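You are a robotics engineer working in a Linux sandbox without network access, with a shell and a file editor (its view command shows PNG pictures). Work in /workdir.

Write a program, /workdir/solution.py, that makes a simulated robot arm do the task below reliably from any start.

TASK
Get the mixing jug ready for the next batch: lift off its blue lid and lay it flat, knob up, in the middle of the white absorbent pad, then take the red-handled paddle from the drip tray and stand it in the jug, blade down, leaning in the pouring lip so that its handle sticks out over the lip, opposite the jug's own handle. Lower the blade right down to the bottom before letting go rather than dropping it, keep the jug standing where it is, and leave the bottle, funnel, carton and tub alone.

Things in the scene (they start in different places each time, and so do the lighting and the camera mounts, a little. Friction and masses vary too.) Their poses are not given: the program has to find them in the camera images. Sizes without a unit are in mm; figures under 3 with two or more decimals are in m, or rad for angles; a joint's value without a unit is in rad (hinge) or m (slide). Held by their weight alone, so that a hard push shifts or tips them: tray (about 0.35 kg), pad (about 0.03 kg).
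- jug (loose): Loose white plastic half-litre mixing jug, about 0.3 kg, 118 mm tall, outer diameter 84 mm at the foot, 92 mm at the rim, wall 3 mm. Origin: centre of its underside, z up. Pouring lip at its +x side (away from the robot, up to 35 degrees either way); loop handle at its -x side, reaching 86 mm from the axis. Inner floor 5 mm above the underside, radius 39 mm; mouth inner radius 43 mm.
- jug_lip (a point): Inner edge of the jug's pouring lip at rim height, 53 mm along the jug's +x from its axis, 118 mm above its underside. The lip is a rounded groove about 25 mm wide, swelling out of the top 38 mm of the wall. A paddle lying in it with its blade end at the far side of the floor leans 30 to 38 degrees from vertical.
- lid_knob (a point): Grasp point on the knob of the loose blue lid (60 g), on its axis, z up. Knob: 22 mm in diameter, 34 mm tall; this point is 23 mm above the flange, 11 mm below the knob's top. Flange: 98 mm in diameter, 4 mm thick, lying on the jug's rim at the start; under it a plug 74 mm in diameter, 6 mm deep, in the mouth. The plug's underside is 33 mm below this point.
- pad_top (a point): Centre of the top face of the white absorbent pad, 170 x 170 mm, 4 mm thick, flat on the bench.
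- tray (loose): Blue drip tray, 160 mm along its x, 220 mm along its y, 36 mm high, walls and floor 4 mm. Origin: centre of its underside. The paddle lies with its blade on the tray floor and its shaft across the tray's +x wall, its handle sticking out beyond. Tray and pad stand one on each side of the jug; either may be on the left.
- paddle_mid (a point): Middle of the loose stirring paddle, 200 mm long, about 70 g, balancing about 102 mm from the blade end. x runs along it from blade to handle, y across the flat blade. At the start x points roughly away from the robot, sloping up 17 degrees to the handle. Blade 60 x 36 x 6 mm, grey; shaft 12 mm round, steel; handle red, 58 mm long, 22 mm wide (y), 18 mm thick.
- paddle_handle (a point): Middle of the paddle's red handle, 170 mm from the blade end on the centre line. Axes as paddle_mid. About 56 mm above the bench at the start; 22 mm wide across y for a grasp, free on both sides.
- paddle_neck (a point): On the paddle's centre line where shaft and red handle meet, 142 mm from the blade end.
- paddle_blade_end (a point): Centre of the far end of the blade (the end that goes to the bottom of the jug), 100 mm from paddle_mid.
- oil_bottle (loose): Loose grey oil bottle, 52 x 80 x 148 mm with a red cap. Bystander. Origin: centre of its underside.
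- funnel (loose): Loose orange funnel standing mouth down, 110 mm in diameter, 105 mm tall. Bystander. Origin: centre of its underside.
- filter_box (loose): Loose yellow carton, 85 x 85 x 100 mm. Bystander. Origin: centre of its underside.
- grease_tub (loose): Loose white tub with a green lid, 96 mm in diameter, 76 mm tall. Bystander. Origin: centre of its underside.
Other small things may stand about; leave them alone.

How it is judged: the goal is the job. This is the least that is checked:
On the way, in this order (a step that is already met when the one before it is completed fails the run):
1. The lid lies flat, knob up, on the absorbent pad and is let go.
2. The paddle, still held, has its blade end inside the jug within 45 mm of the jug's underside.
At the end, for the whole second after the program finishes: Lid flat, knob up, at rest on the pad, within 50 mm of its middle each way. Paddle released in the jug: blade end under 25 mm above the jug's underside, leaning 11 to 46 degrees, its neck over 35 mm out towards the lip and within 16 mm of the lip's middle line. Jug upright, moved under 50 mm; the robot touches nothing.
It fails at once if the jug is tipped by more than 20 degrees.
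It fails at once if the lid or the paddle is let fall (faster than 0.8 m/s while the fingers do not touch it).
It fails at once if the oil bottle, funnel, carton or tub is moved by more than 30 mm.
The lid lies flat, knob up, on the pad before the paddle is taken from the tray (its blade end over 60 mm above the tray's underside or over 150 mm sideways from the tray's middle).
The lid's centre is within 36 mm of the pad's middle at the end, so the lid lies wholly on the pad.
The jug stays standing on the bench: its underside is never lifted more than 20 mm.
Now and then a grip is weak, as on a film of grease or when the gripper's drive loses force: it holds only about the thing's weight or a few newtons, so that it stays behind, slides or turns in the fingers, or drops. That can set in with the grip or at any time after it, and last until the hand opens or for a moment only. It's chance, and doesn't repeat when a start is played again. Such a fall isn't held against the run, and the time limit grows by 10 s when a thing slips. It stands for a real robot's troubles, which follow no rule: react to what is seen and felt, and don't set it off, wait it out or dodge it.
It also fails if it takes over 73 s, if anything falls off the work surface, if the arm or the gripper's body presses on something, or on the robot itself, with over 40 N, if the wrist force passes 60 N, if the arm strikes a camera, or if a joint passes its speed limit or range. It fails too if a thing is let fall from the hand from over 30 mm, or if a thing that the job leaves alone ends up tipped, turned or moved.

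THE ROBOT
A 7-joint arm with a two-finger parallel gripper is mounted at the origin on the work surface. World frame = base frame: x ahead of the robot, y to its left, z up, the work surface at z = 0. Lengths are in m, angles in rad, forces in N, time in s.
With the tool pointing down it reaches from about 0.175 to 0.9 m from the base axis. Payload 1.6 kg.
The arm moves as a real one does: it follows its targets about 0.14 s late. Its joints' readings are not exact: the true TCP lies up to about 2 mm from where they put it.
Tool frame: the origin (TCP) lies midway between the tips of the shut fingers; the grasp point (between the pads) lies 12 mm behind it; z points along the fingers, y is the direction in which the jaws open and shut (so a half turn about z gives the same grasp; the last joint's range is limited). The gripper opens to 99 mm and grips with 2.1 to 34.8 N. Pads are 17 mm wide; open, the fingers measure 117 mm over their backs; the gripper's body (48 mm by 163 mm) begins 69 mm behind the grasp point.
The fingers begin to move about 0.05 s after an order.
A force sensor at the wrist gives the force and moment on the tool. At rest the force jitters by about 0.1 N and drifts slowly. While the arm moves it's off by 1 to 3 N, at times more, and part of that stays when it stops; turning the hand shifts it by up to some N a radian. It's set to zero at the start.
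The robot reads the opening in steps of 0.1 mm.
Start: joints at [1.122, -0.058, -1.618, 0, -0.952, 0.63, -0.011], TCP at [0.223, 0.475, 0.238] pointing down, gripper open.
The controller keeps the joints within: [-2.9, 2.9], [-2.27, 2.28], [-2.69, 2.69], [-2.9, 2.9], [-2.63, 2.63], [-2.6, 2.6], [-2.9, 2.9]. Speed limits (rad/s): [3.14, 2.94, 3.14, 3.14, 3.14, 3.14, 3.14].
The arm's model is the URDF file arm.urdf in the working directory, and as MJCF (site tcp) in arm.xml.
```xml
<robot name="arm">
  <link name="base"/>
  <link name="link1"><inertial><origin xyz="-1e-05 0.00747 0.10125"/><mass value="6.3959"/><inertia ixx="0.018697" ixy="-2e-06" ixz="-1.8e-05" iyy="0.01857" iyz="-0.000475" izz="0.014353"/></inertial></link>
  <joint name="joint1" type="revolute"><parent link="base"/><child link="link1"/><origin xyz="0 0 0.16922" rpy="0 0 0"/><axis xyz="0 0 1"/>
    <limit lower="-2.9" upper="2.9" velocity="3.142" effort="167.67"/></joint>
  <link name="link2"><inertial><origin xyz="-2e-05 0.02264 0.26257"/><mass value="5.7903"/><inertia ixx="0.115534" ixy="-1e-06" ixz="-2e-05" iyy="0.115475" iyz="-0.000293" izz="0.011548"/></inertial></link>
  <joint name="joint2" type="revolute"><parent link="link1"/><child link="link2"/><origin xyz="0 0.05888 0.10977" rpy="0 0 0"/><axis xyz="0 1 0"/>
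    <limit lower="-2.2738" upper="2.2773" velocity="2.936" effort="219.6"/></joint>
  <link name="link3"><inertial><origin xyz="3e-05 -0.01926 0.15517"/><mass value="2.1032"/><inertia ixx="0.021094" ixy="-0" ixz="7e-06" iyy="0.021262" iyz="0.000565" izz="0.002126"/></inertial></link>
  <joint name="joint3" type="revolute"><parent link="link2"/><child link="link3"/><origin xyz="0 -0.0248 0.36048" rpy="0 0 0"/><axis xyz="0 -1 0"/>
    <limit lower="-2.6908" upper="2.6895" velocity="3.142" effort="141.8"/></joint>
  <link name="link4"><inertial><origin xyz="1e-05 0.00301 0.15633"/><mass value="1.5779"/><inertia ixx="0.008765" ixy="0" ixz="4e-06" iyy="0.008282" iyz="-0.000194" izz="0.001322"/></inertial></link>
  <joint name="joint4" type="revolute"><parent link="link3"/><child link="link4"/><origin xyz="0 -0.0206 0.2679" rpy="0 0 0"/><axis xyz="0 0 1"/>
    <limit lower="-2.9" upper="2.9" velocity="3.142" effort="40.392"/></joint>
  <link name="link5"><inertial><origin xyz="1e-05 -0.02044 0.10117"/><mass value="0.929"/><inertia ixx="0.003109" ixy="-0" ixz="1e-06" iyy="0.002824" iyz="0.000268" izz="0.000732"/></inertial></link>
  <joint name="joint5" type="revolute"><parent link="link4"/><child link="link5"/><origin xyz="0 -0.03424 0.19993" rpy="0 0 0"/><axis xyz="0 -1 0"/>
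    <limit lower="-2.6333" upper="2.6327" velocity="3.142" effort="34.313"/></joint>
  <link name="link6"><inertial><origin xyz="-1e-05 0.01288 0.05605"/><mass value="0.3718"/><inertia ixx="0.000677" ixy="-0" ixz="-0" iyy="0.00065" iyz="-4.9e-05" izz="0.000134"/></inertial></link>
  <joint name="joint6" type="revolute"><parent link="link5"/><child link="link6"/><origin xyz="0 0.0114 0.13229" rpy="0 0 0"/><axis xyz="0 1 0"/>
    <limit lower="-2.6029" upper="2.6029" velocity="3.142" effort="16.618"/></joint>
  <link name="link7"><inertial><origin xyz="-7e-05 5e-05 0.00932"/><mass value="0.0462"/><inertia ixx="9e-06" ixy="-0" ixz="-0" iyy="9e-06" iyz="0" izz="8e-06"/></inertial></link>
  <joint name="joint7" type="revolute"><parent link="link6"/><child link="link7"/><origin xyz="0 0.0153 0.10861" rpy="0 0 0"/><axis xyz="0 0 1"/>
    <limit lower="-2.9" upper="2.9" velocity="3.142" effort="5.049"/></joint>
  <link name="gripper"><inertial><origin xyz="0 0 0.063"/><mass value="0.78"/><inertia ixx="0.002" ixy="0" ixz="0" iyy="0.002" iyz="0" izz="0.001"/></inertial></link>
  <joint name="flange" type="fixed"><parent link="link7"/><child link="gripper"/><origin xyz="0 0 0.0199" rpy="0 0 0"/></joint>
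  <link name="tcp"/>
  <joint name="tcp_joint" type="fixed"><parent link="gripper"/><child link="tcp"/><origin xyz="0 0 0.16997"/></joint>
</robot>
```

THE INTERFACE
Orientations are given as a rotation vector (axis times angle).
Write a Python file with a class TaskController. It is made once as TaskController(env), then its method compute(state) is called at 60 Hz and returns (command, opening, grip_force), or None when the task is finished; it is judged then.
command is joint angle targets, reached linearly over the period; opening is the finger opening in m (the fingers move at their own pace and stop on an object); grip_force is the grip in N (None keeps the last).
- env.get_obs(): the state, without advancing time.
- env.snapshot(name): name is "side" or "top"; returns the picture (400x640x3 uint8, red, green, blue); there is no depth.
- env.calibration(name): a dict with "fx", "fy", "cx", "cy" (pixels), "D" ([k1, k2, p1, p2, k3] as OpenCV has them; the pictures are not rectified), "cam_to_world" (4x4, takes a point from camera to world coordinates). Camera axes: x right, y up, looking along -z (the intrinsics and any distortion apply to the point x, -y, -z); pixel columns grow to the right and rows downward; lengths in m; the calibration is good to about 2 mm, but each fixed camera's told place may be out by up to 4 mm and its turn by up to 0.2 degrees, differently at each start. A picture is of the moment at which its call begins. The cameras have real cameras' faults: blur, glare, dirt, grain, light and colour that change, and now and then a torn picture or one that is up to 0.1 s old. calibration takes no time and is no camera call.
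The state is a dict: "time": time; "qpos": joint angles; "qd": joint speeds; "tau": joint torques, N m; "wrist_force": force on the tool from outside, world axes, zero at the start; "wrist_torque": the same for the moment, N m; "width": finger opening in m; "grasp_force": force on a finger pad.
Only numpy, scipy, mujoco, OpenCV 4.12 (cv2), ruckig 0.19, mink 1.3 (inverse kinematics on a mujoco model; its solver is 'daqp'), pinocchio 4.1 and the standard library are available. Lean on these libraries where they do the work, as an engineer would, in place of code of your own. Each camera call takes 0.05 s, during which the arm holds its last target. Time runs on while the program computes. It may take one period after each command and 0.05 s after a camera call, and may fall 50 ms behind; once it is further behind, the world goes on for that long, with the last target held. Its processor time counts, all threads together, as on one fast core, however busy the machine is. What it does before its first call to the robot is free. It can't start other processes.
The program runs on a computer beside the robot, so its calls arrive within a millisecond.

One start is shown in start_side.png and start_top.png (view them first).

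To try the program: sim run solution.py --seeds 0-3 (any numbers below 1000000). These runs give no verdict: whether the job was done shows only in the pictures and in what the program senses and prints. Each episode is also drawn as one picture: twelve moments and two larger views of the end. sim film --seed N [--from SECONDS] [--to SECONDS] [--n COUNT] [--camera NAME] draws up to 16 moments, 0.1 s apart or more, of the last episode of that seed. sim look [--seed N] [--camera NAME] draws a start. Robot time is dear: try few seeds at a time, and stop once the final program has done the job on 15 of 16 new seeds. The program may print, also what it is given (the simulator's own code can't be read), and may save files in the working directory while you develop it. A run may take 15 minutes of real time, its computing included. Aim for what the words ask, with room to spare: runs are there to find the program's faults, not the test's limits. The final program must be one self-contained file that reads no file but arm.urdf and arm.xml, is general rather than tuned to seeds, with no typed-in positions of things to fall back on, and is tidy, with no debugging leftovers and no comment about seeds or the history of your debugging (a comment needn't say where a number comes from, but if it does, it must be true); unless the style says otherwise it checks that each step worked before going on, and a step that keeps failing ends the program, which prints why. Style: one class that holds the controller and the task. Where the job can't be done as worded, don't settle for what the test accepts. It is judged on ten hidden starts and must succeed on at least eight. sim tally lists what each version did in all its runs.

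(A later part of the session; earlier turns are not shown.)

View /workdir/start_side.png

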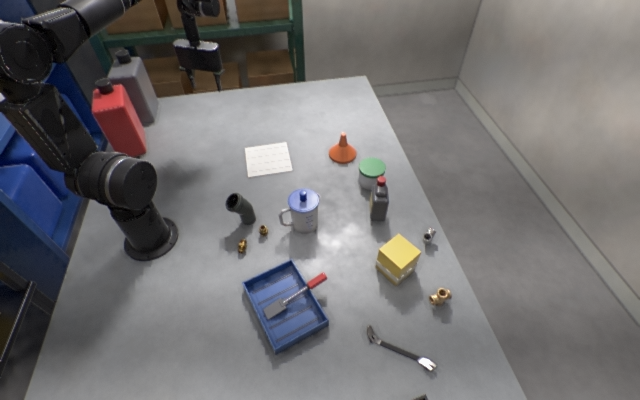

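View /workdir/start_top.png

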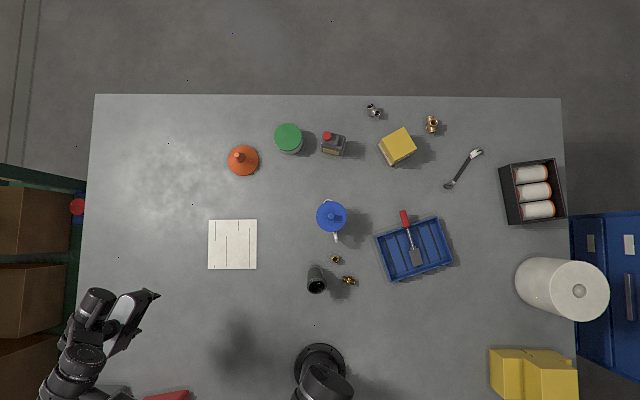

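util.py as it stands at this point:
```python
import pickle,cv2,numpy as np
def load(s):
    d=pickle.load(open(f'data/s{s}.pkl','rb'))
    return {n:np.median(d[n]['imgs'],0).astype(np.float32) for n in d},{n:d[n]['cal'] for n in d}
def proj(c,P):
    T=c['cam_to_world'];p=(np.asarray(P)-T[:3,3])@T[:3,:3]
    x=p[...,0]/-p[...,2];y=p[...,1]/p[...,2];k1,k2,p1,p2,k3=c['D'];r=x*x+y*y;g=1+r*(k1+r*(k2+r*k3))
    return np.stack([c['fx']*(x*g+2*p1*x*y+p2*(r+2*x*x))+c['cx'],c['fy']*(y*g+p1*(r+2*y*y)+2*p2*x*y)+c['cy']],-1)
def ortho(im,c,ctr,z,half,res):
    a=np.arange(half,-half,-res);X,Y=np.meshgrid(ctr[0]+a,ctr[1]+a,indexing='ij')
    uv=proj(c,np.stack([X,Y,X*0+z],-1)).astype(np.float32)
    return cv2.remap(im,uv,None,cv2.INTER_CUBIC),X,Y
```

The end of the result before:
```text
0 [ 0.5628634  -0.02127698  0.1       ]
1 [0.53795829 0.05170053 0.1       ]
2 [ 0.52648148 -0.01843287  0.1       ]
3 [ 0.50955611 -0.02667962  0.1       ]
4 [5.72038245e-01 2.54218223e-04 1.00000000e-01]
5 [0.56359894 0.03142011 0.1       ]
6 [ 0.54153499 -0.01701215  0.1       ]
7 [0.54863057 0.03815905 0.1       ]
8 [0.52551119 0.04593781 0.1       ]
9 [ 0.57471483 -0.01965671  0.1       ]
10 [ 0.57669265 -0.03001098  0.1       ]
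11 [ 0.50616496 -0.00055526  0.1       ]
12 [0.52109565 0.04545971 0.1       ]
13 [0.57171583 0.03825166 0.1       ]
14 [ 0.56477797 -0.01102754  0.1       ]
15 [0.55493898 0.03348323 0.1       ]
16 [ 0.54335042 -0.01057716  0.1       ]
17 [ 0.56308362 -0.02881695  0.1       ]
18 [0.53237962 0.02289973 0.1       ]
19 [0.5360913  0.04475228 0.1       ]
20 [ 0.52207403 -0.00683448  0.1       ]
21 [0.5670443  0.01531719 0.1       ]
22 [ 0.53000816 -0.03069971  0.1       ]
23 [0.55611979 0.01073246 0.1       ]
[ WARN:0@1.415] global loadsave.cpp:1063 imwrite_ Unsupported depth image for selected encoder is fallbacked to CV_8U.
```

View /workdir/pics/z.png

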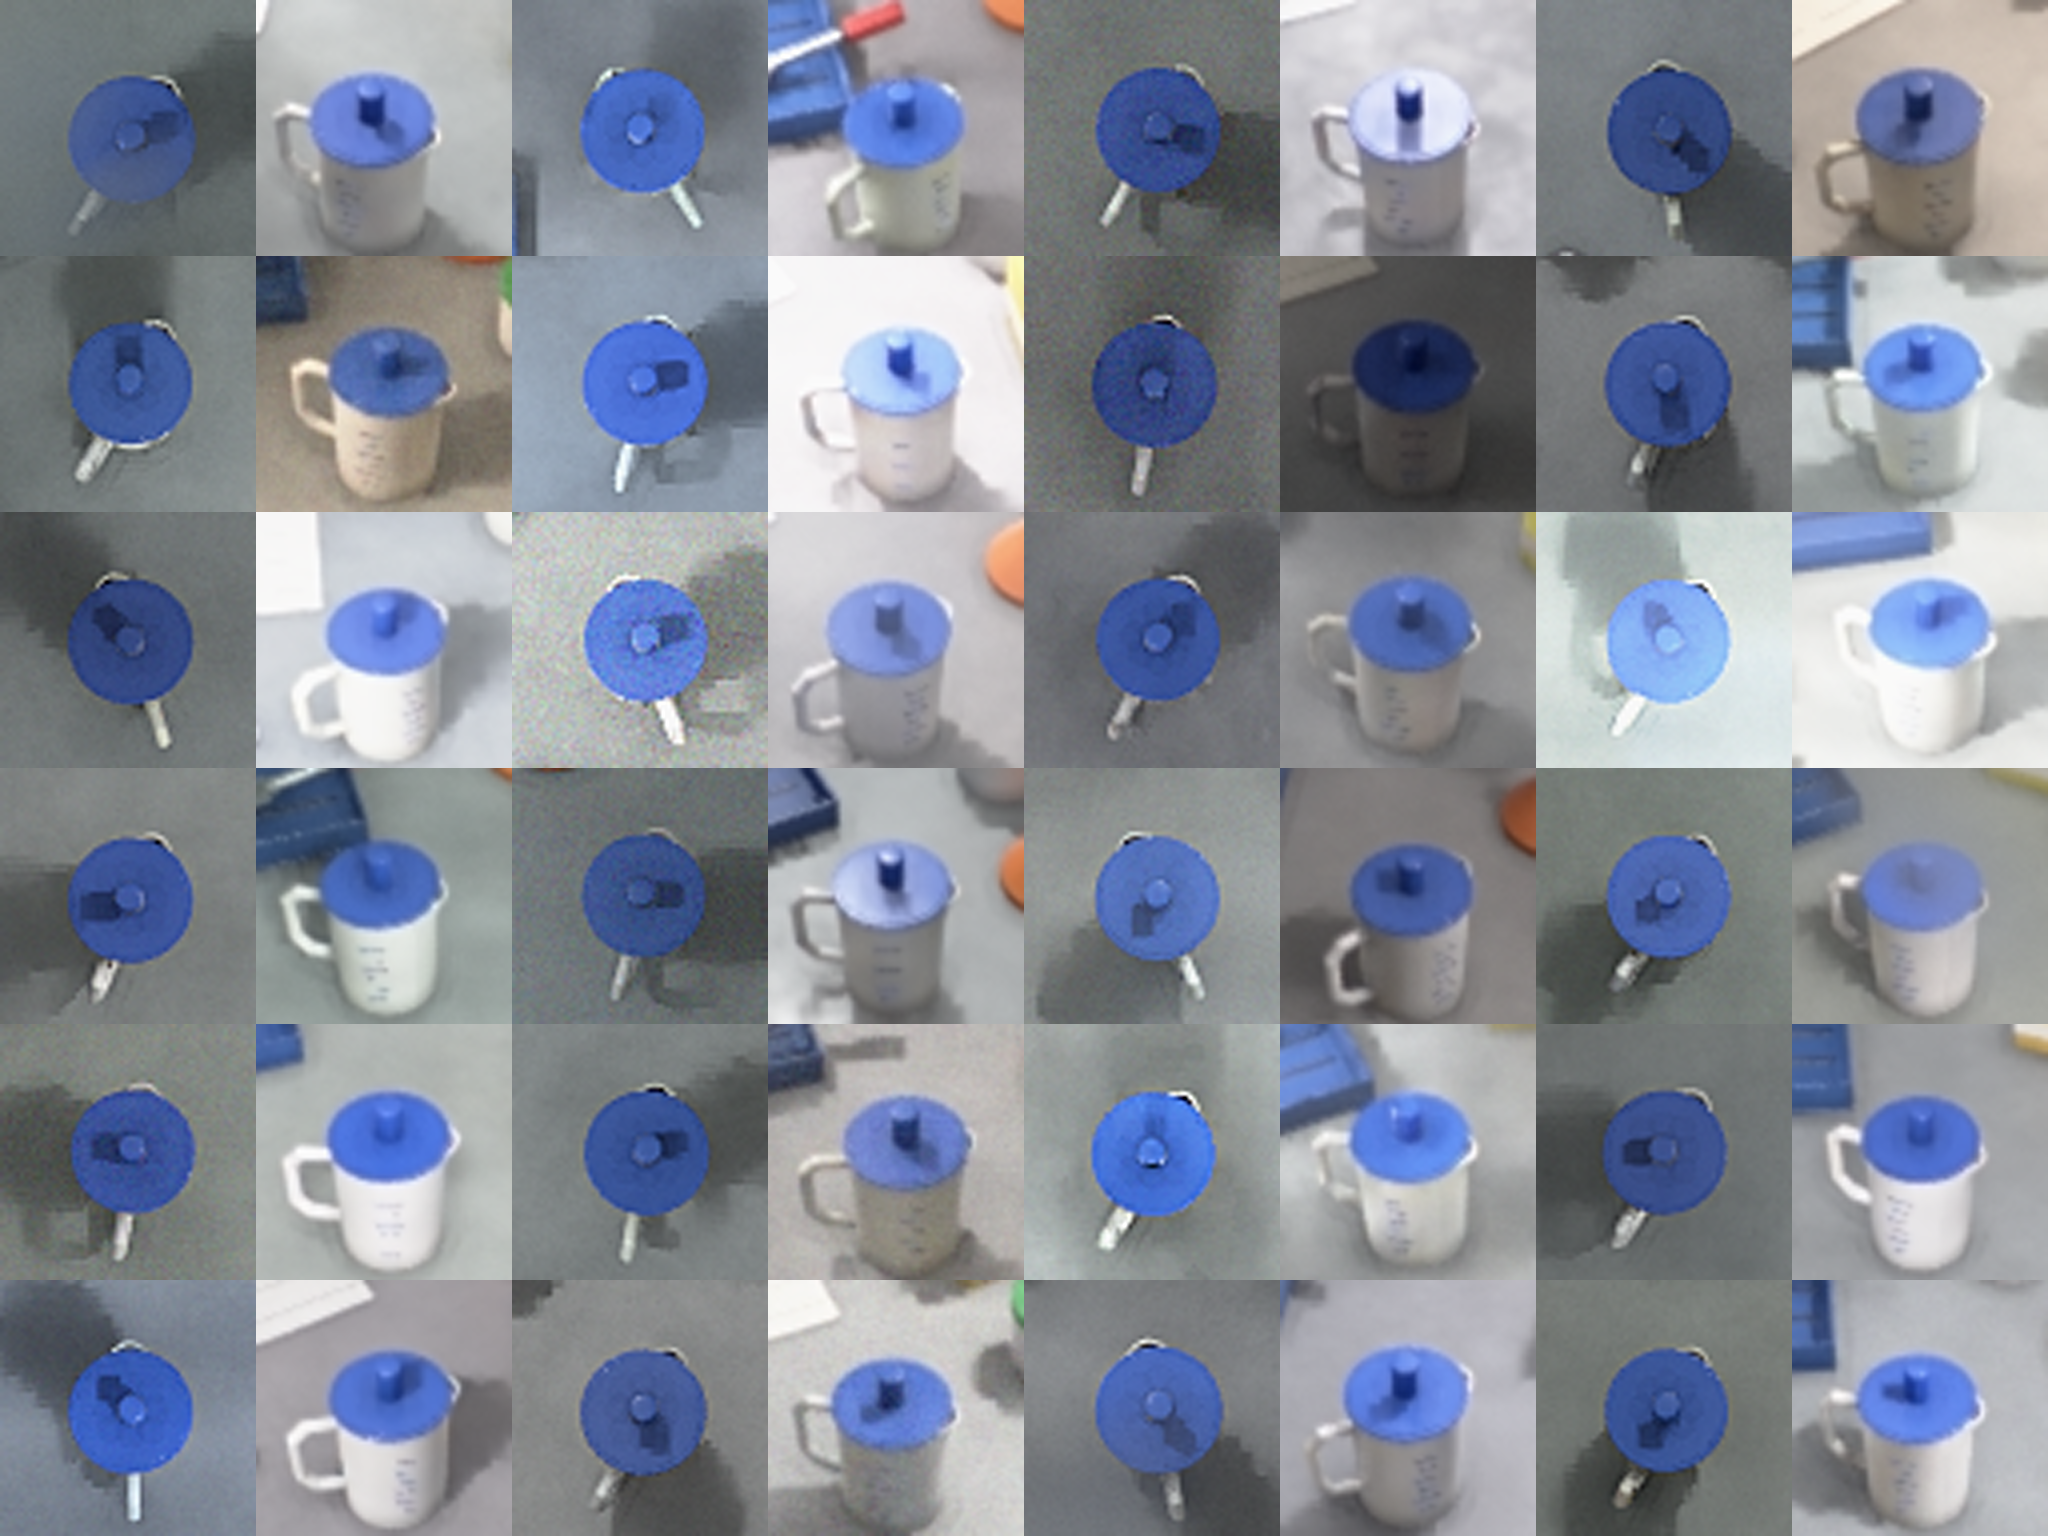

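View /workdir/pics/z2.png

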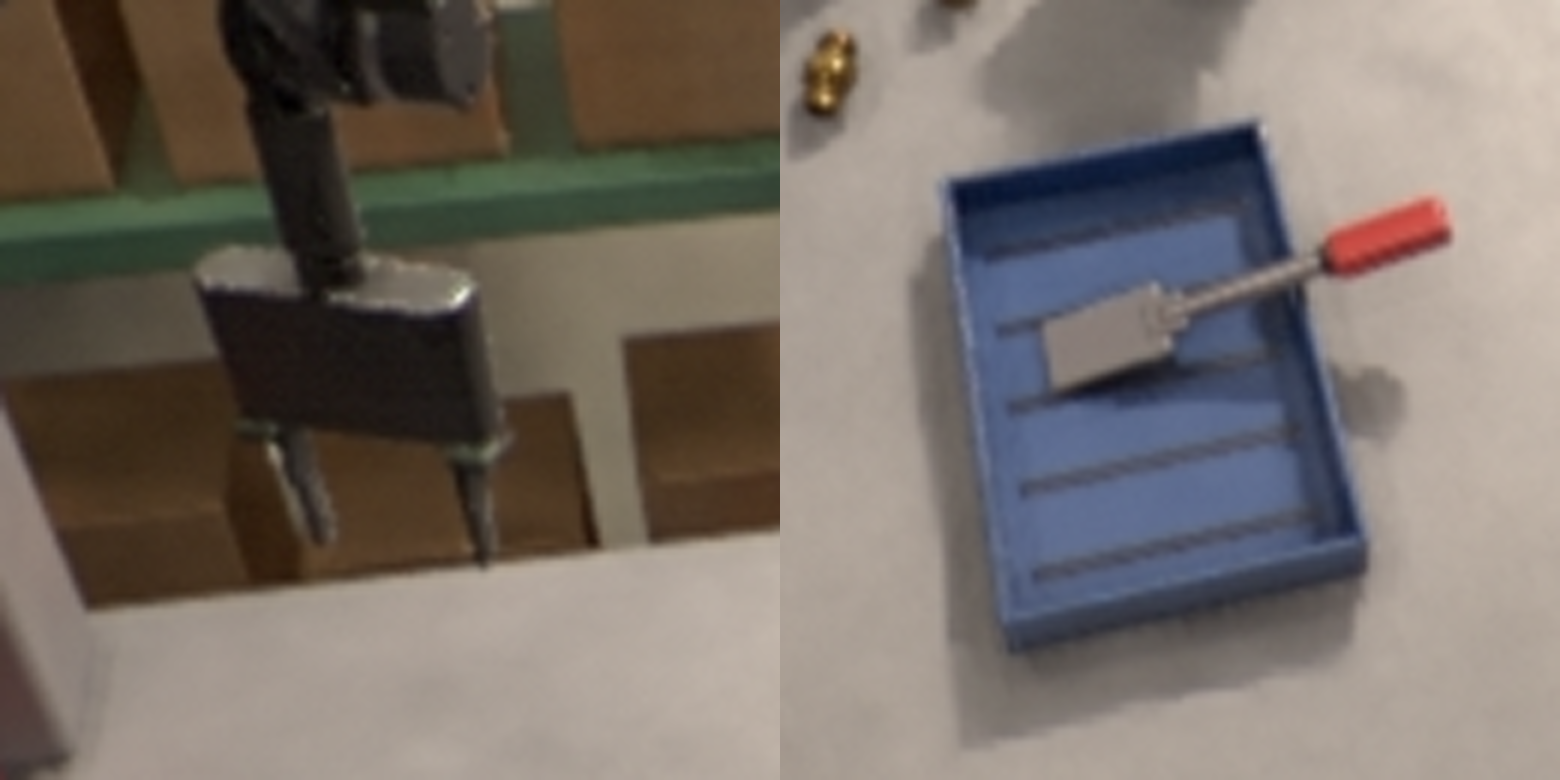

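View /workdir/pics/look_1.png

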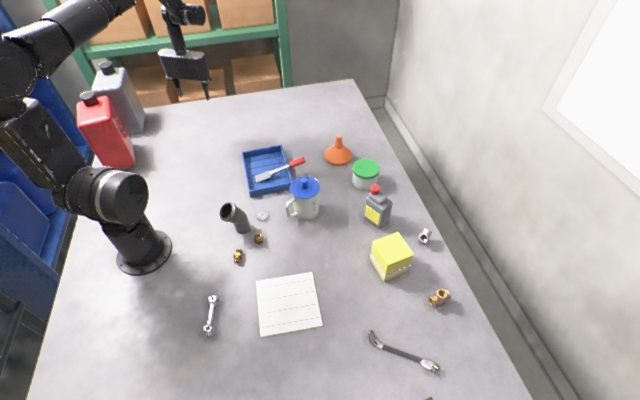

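```bash
cd /workdir; cat > t1.py <<'E'
from util import *
from scipy.optimize import minimize
from scipy.ndimage import map_coordinates as mc
def samp(f,c,P):
    uv=proj(c,P);return mc(f,[uv[...,1],uv[...,0]],order=1)
a=np.linspace(0,2*np.pi,60,endpoint=False);ring=np.stack([np.cos(a),np.sin(a),0*a],1)
D=[];H=[];T=[]
for s in range(24):
    im,c=load(s)
    o,X,Y=ortho(im['top'],c['top'],(.52,0),.122,.12,.002)
    m=(o[...,2]-o[...,0])>60
    n,l,st,ce=cv2.connectedComponentsWithStats(m.astype(np.uint8));m=l==1+st[1:,4].argmax()
    p=np.array([X[m].mean(),Y[m].mean()]);r={}
    for n in c:
        f=cv2.GaussianBlur(im[n][...,2]-im[n][...,0],(0,0),.7)
        def cost(x):
            C=np.array([x[0]/1e3,x[1]/1e3,.121]);R=x[2]/1e3
            return -np.tanh((samp(f,c[n],C+ring*(R-.003))-samp(f,c[n],C+ring*(R+.003)))/100).mean()
        x0=np.r_[p*1e3,49]
        r[n]=minimize(cost,x0,method='Nelder-Mead',options=dict(initial_simplex=np.vstack([x0,x0+3*np.eye(3)]))).x
    g=im['top'].mean(2);C=np.r_[r['top'][:2]/1e3,.105]
    best=[]
    for y in np.radians(np.arange(-45,45,.5)):
        ex=np.array([np.cos(y),np.sin(y),0]);ey=np.array([-ex[1],ex[0],0]);P=C-np.linspace(.055,.078,10)[:,None]*ex
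        best.append(((2*samp(g,c['top'],P)-samp(g,c['top'],P+.011*ey)-samp(g,c['top'],P-.011*ey)).mean(),y))
    y=max(best)[1];ex=np.array([np.cos(y),np.sin(y),0]);ey=np.array([-ex[1],ex[0],0])
    print(s,r['top'].round(1),(r['side']-r['top']).round(1),np.degrees(y).round(1));D.append(r['side']-r['top'])
    U,V=np.meshgrid(np.arange(-.11,.08,.0005),np.arange(.17,-.02,-.0005))
    P=np.r_[r['side'][:2]/1e3,0]+U[...,None]*ex+V[...,None]*[0,0,1]
    h=cv2.remap(im['side'],proj(c['side'],P).astype('f4'),None,cv2.INTER_CUBIC);H.append(h)
print(np.mean(D,0),np.std(D,0))
t=[H[i].copy() for i in (4,12,16,20,14,19)]
for h in t: h[20::40,::3]=(255,0,0);h[::3,20::40]=(255,0,0)
cv2.imwrite('pics/z.png',cv2.resize(np.vstack([np.hstack(t[:3]),np.hstack(t[3:])]),None,fx=1.5,fy=1.5).clip(0,255).astype('u1')[...,::-1])
E
python3 t1.py
```

View /workdir/pics/z.png

```text
0 [554.7 -21.8  48.3] [-5.  -2.8 -0.2] -33.5
1 [538.1  51.5  48.4] [  3.  -11.4  -0.4] 29.0
2 [526.  -19.6  48.4] [-1.1  1.9  2.4] -30.0
3 [507.8 -28.3  48.4] [-0.1 -1.5 -0.6] 3.5
4 [5.725e+02 4.000e-01 4.830e+01] [-0.  -0.6 -0.5] -27.0
5 [563.7  31.3  48.4] [-0.1 -2.  -0. ] -16.0
6 [542.  -17.1  48.4] [ 2.6  2.8 -0.8] -8.0
7 [548.6  38.1  48.3] [-1.5  1.9  0. ] -20.5
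8 [527.   47.1  48.4] [-2.2 -5.1 -0.6] 20.5
9 [574.7 -19.7  48.3] [-8.9 -0.6 -0. ] 18.0
10 [576.7 -30.1  48.4] [-1.6  6.6 -0.3] -25.0
11 [506.3  -0.6  48.6] [ 5.   1.7 -0.6] -31.5
12 [521.   46.3  48.3] [-6.3  0.8 -0.4] -20.5
13 [571.7  36.9  48.6] [-6.4 -1.   0.8] -18.0
14 [564.4 -10.7  48.4] [ 0.3 -6.4 -0.5] 26.5
15 [554.8  33.7  48.5] [-1.7 -3.1 -0.1] -30.0
16 [543.4 -10.1  48.5] [ 1.8 -0.  -0.5] -8.0
17 [563.3 -29.4  48.3] [ 3.1 -5.2 -0. ] -11.0
18 [532.5  23.1  48.4] [-0.5  4.6  0.2] -27.0
19 [536.   46.1  48.3] [-1.5 -2.8 -0.5] -28.0
20 [522.2  -7.   48.6] [ 0.6 -2.4 -0.7] 4.0
21 [566.2  15.   48.5] [-6.5 -8.3 -0.8] -29.0
22 [528.6 -31.4  48.7] [-1.6  1.5 -0.2] 9.0
23 [555.8  11.2  48.4] [-6.2 -1.3 -0.2] -26.5
[-1.45353457 -1.36453951 -0.1939248 ] [3.45581868 3.95161452 0.64096167]
```

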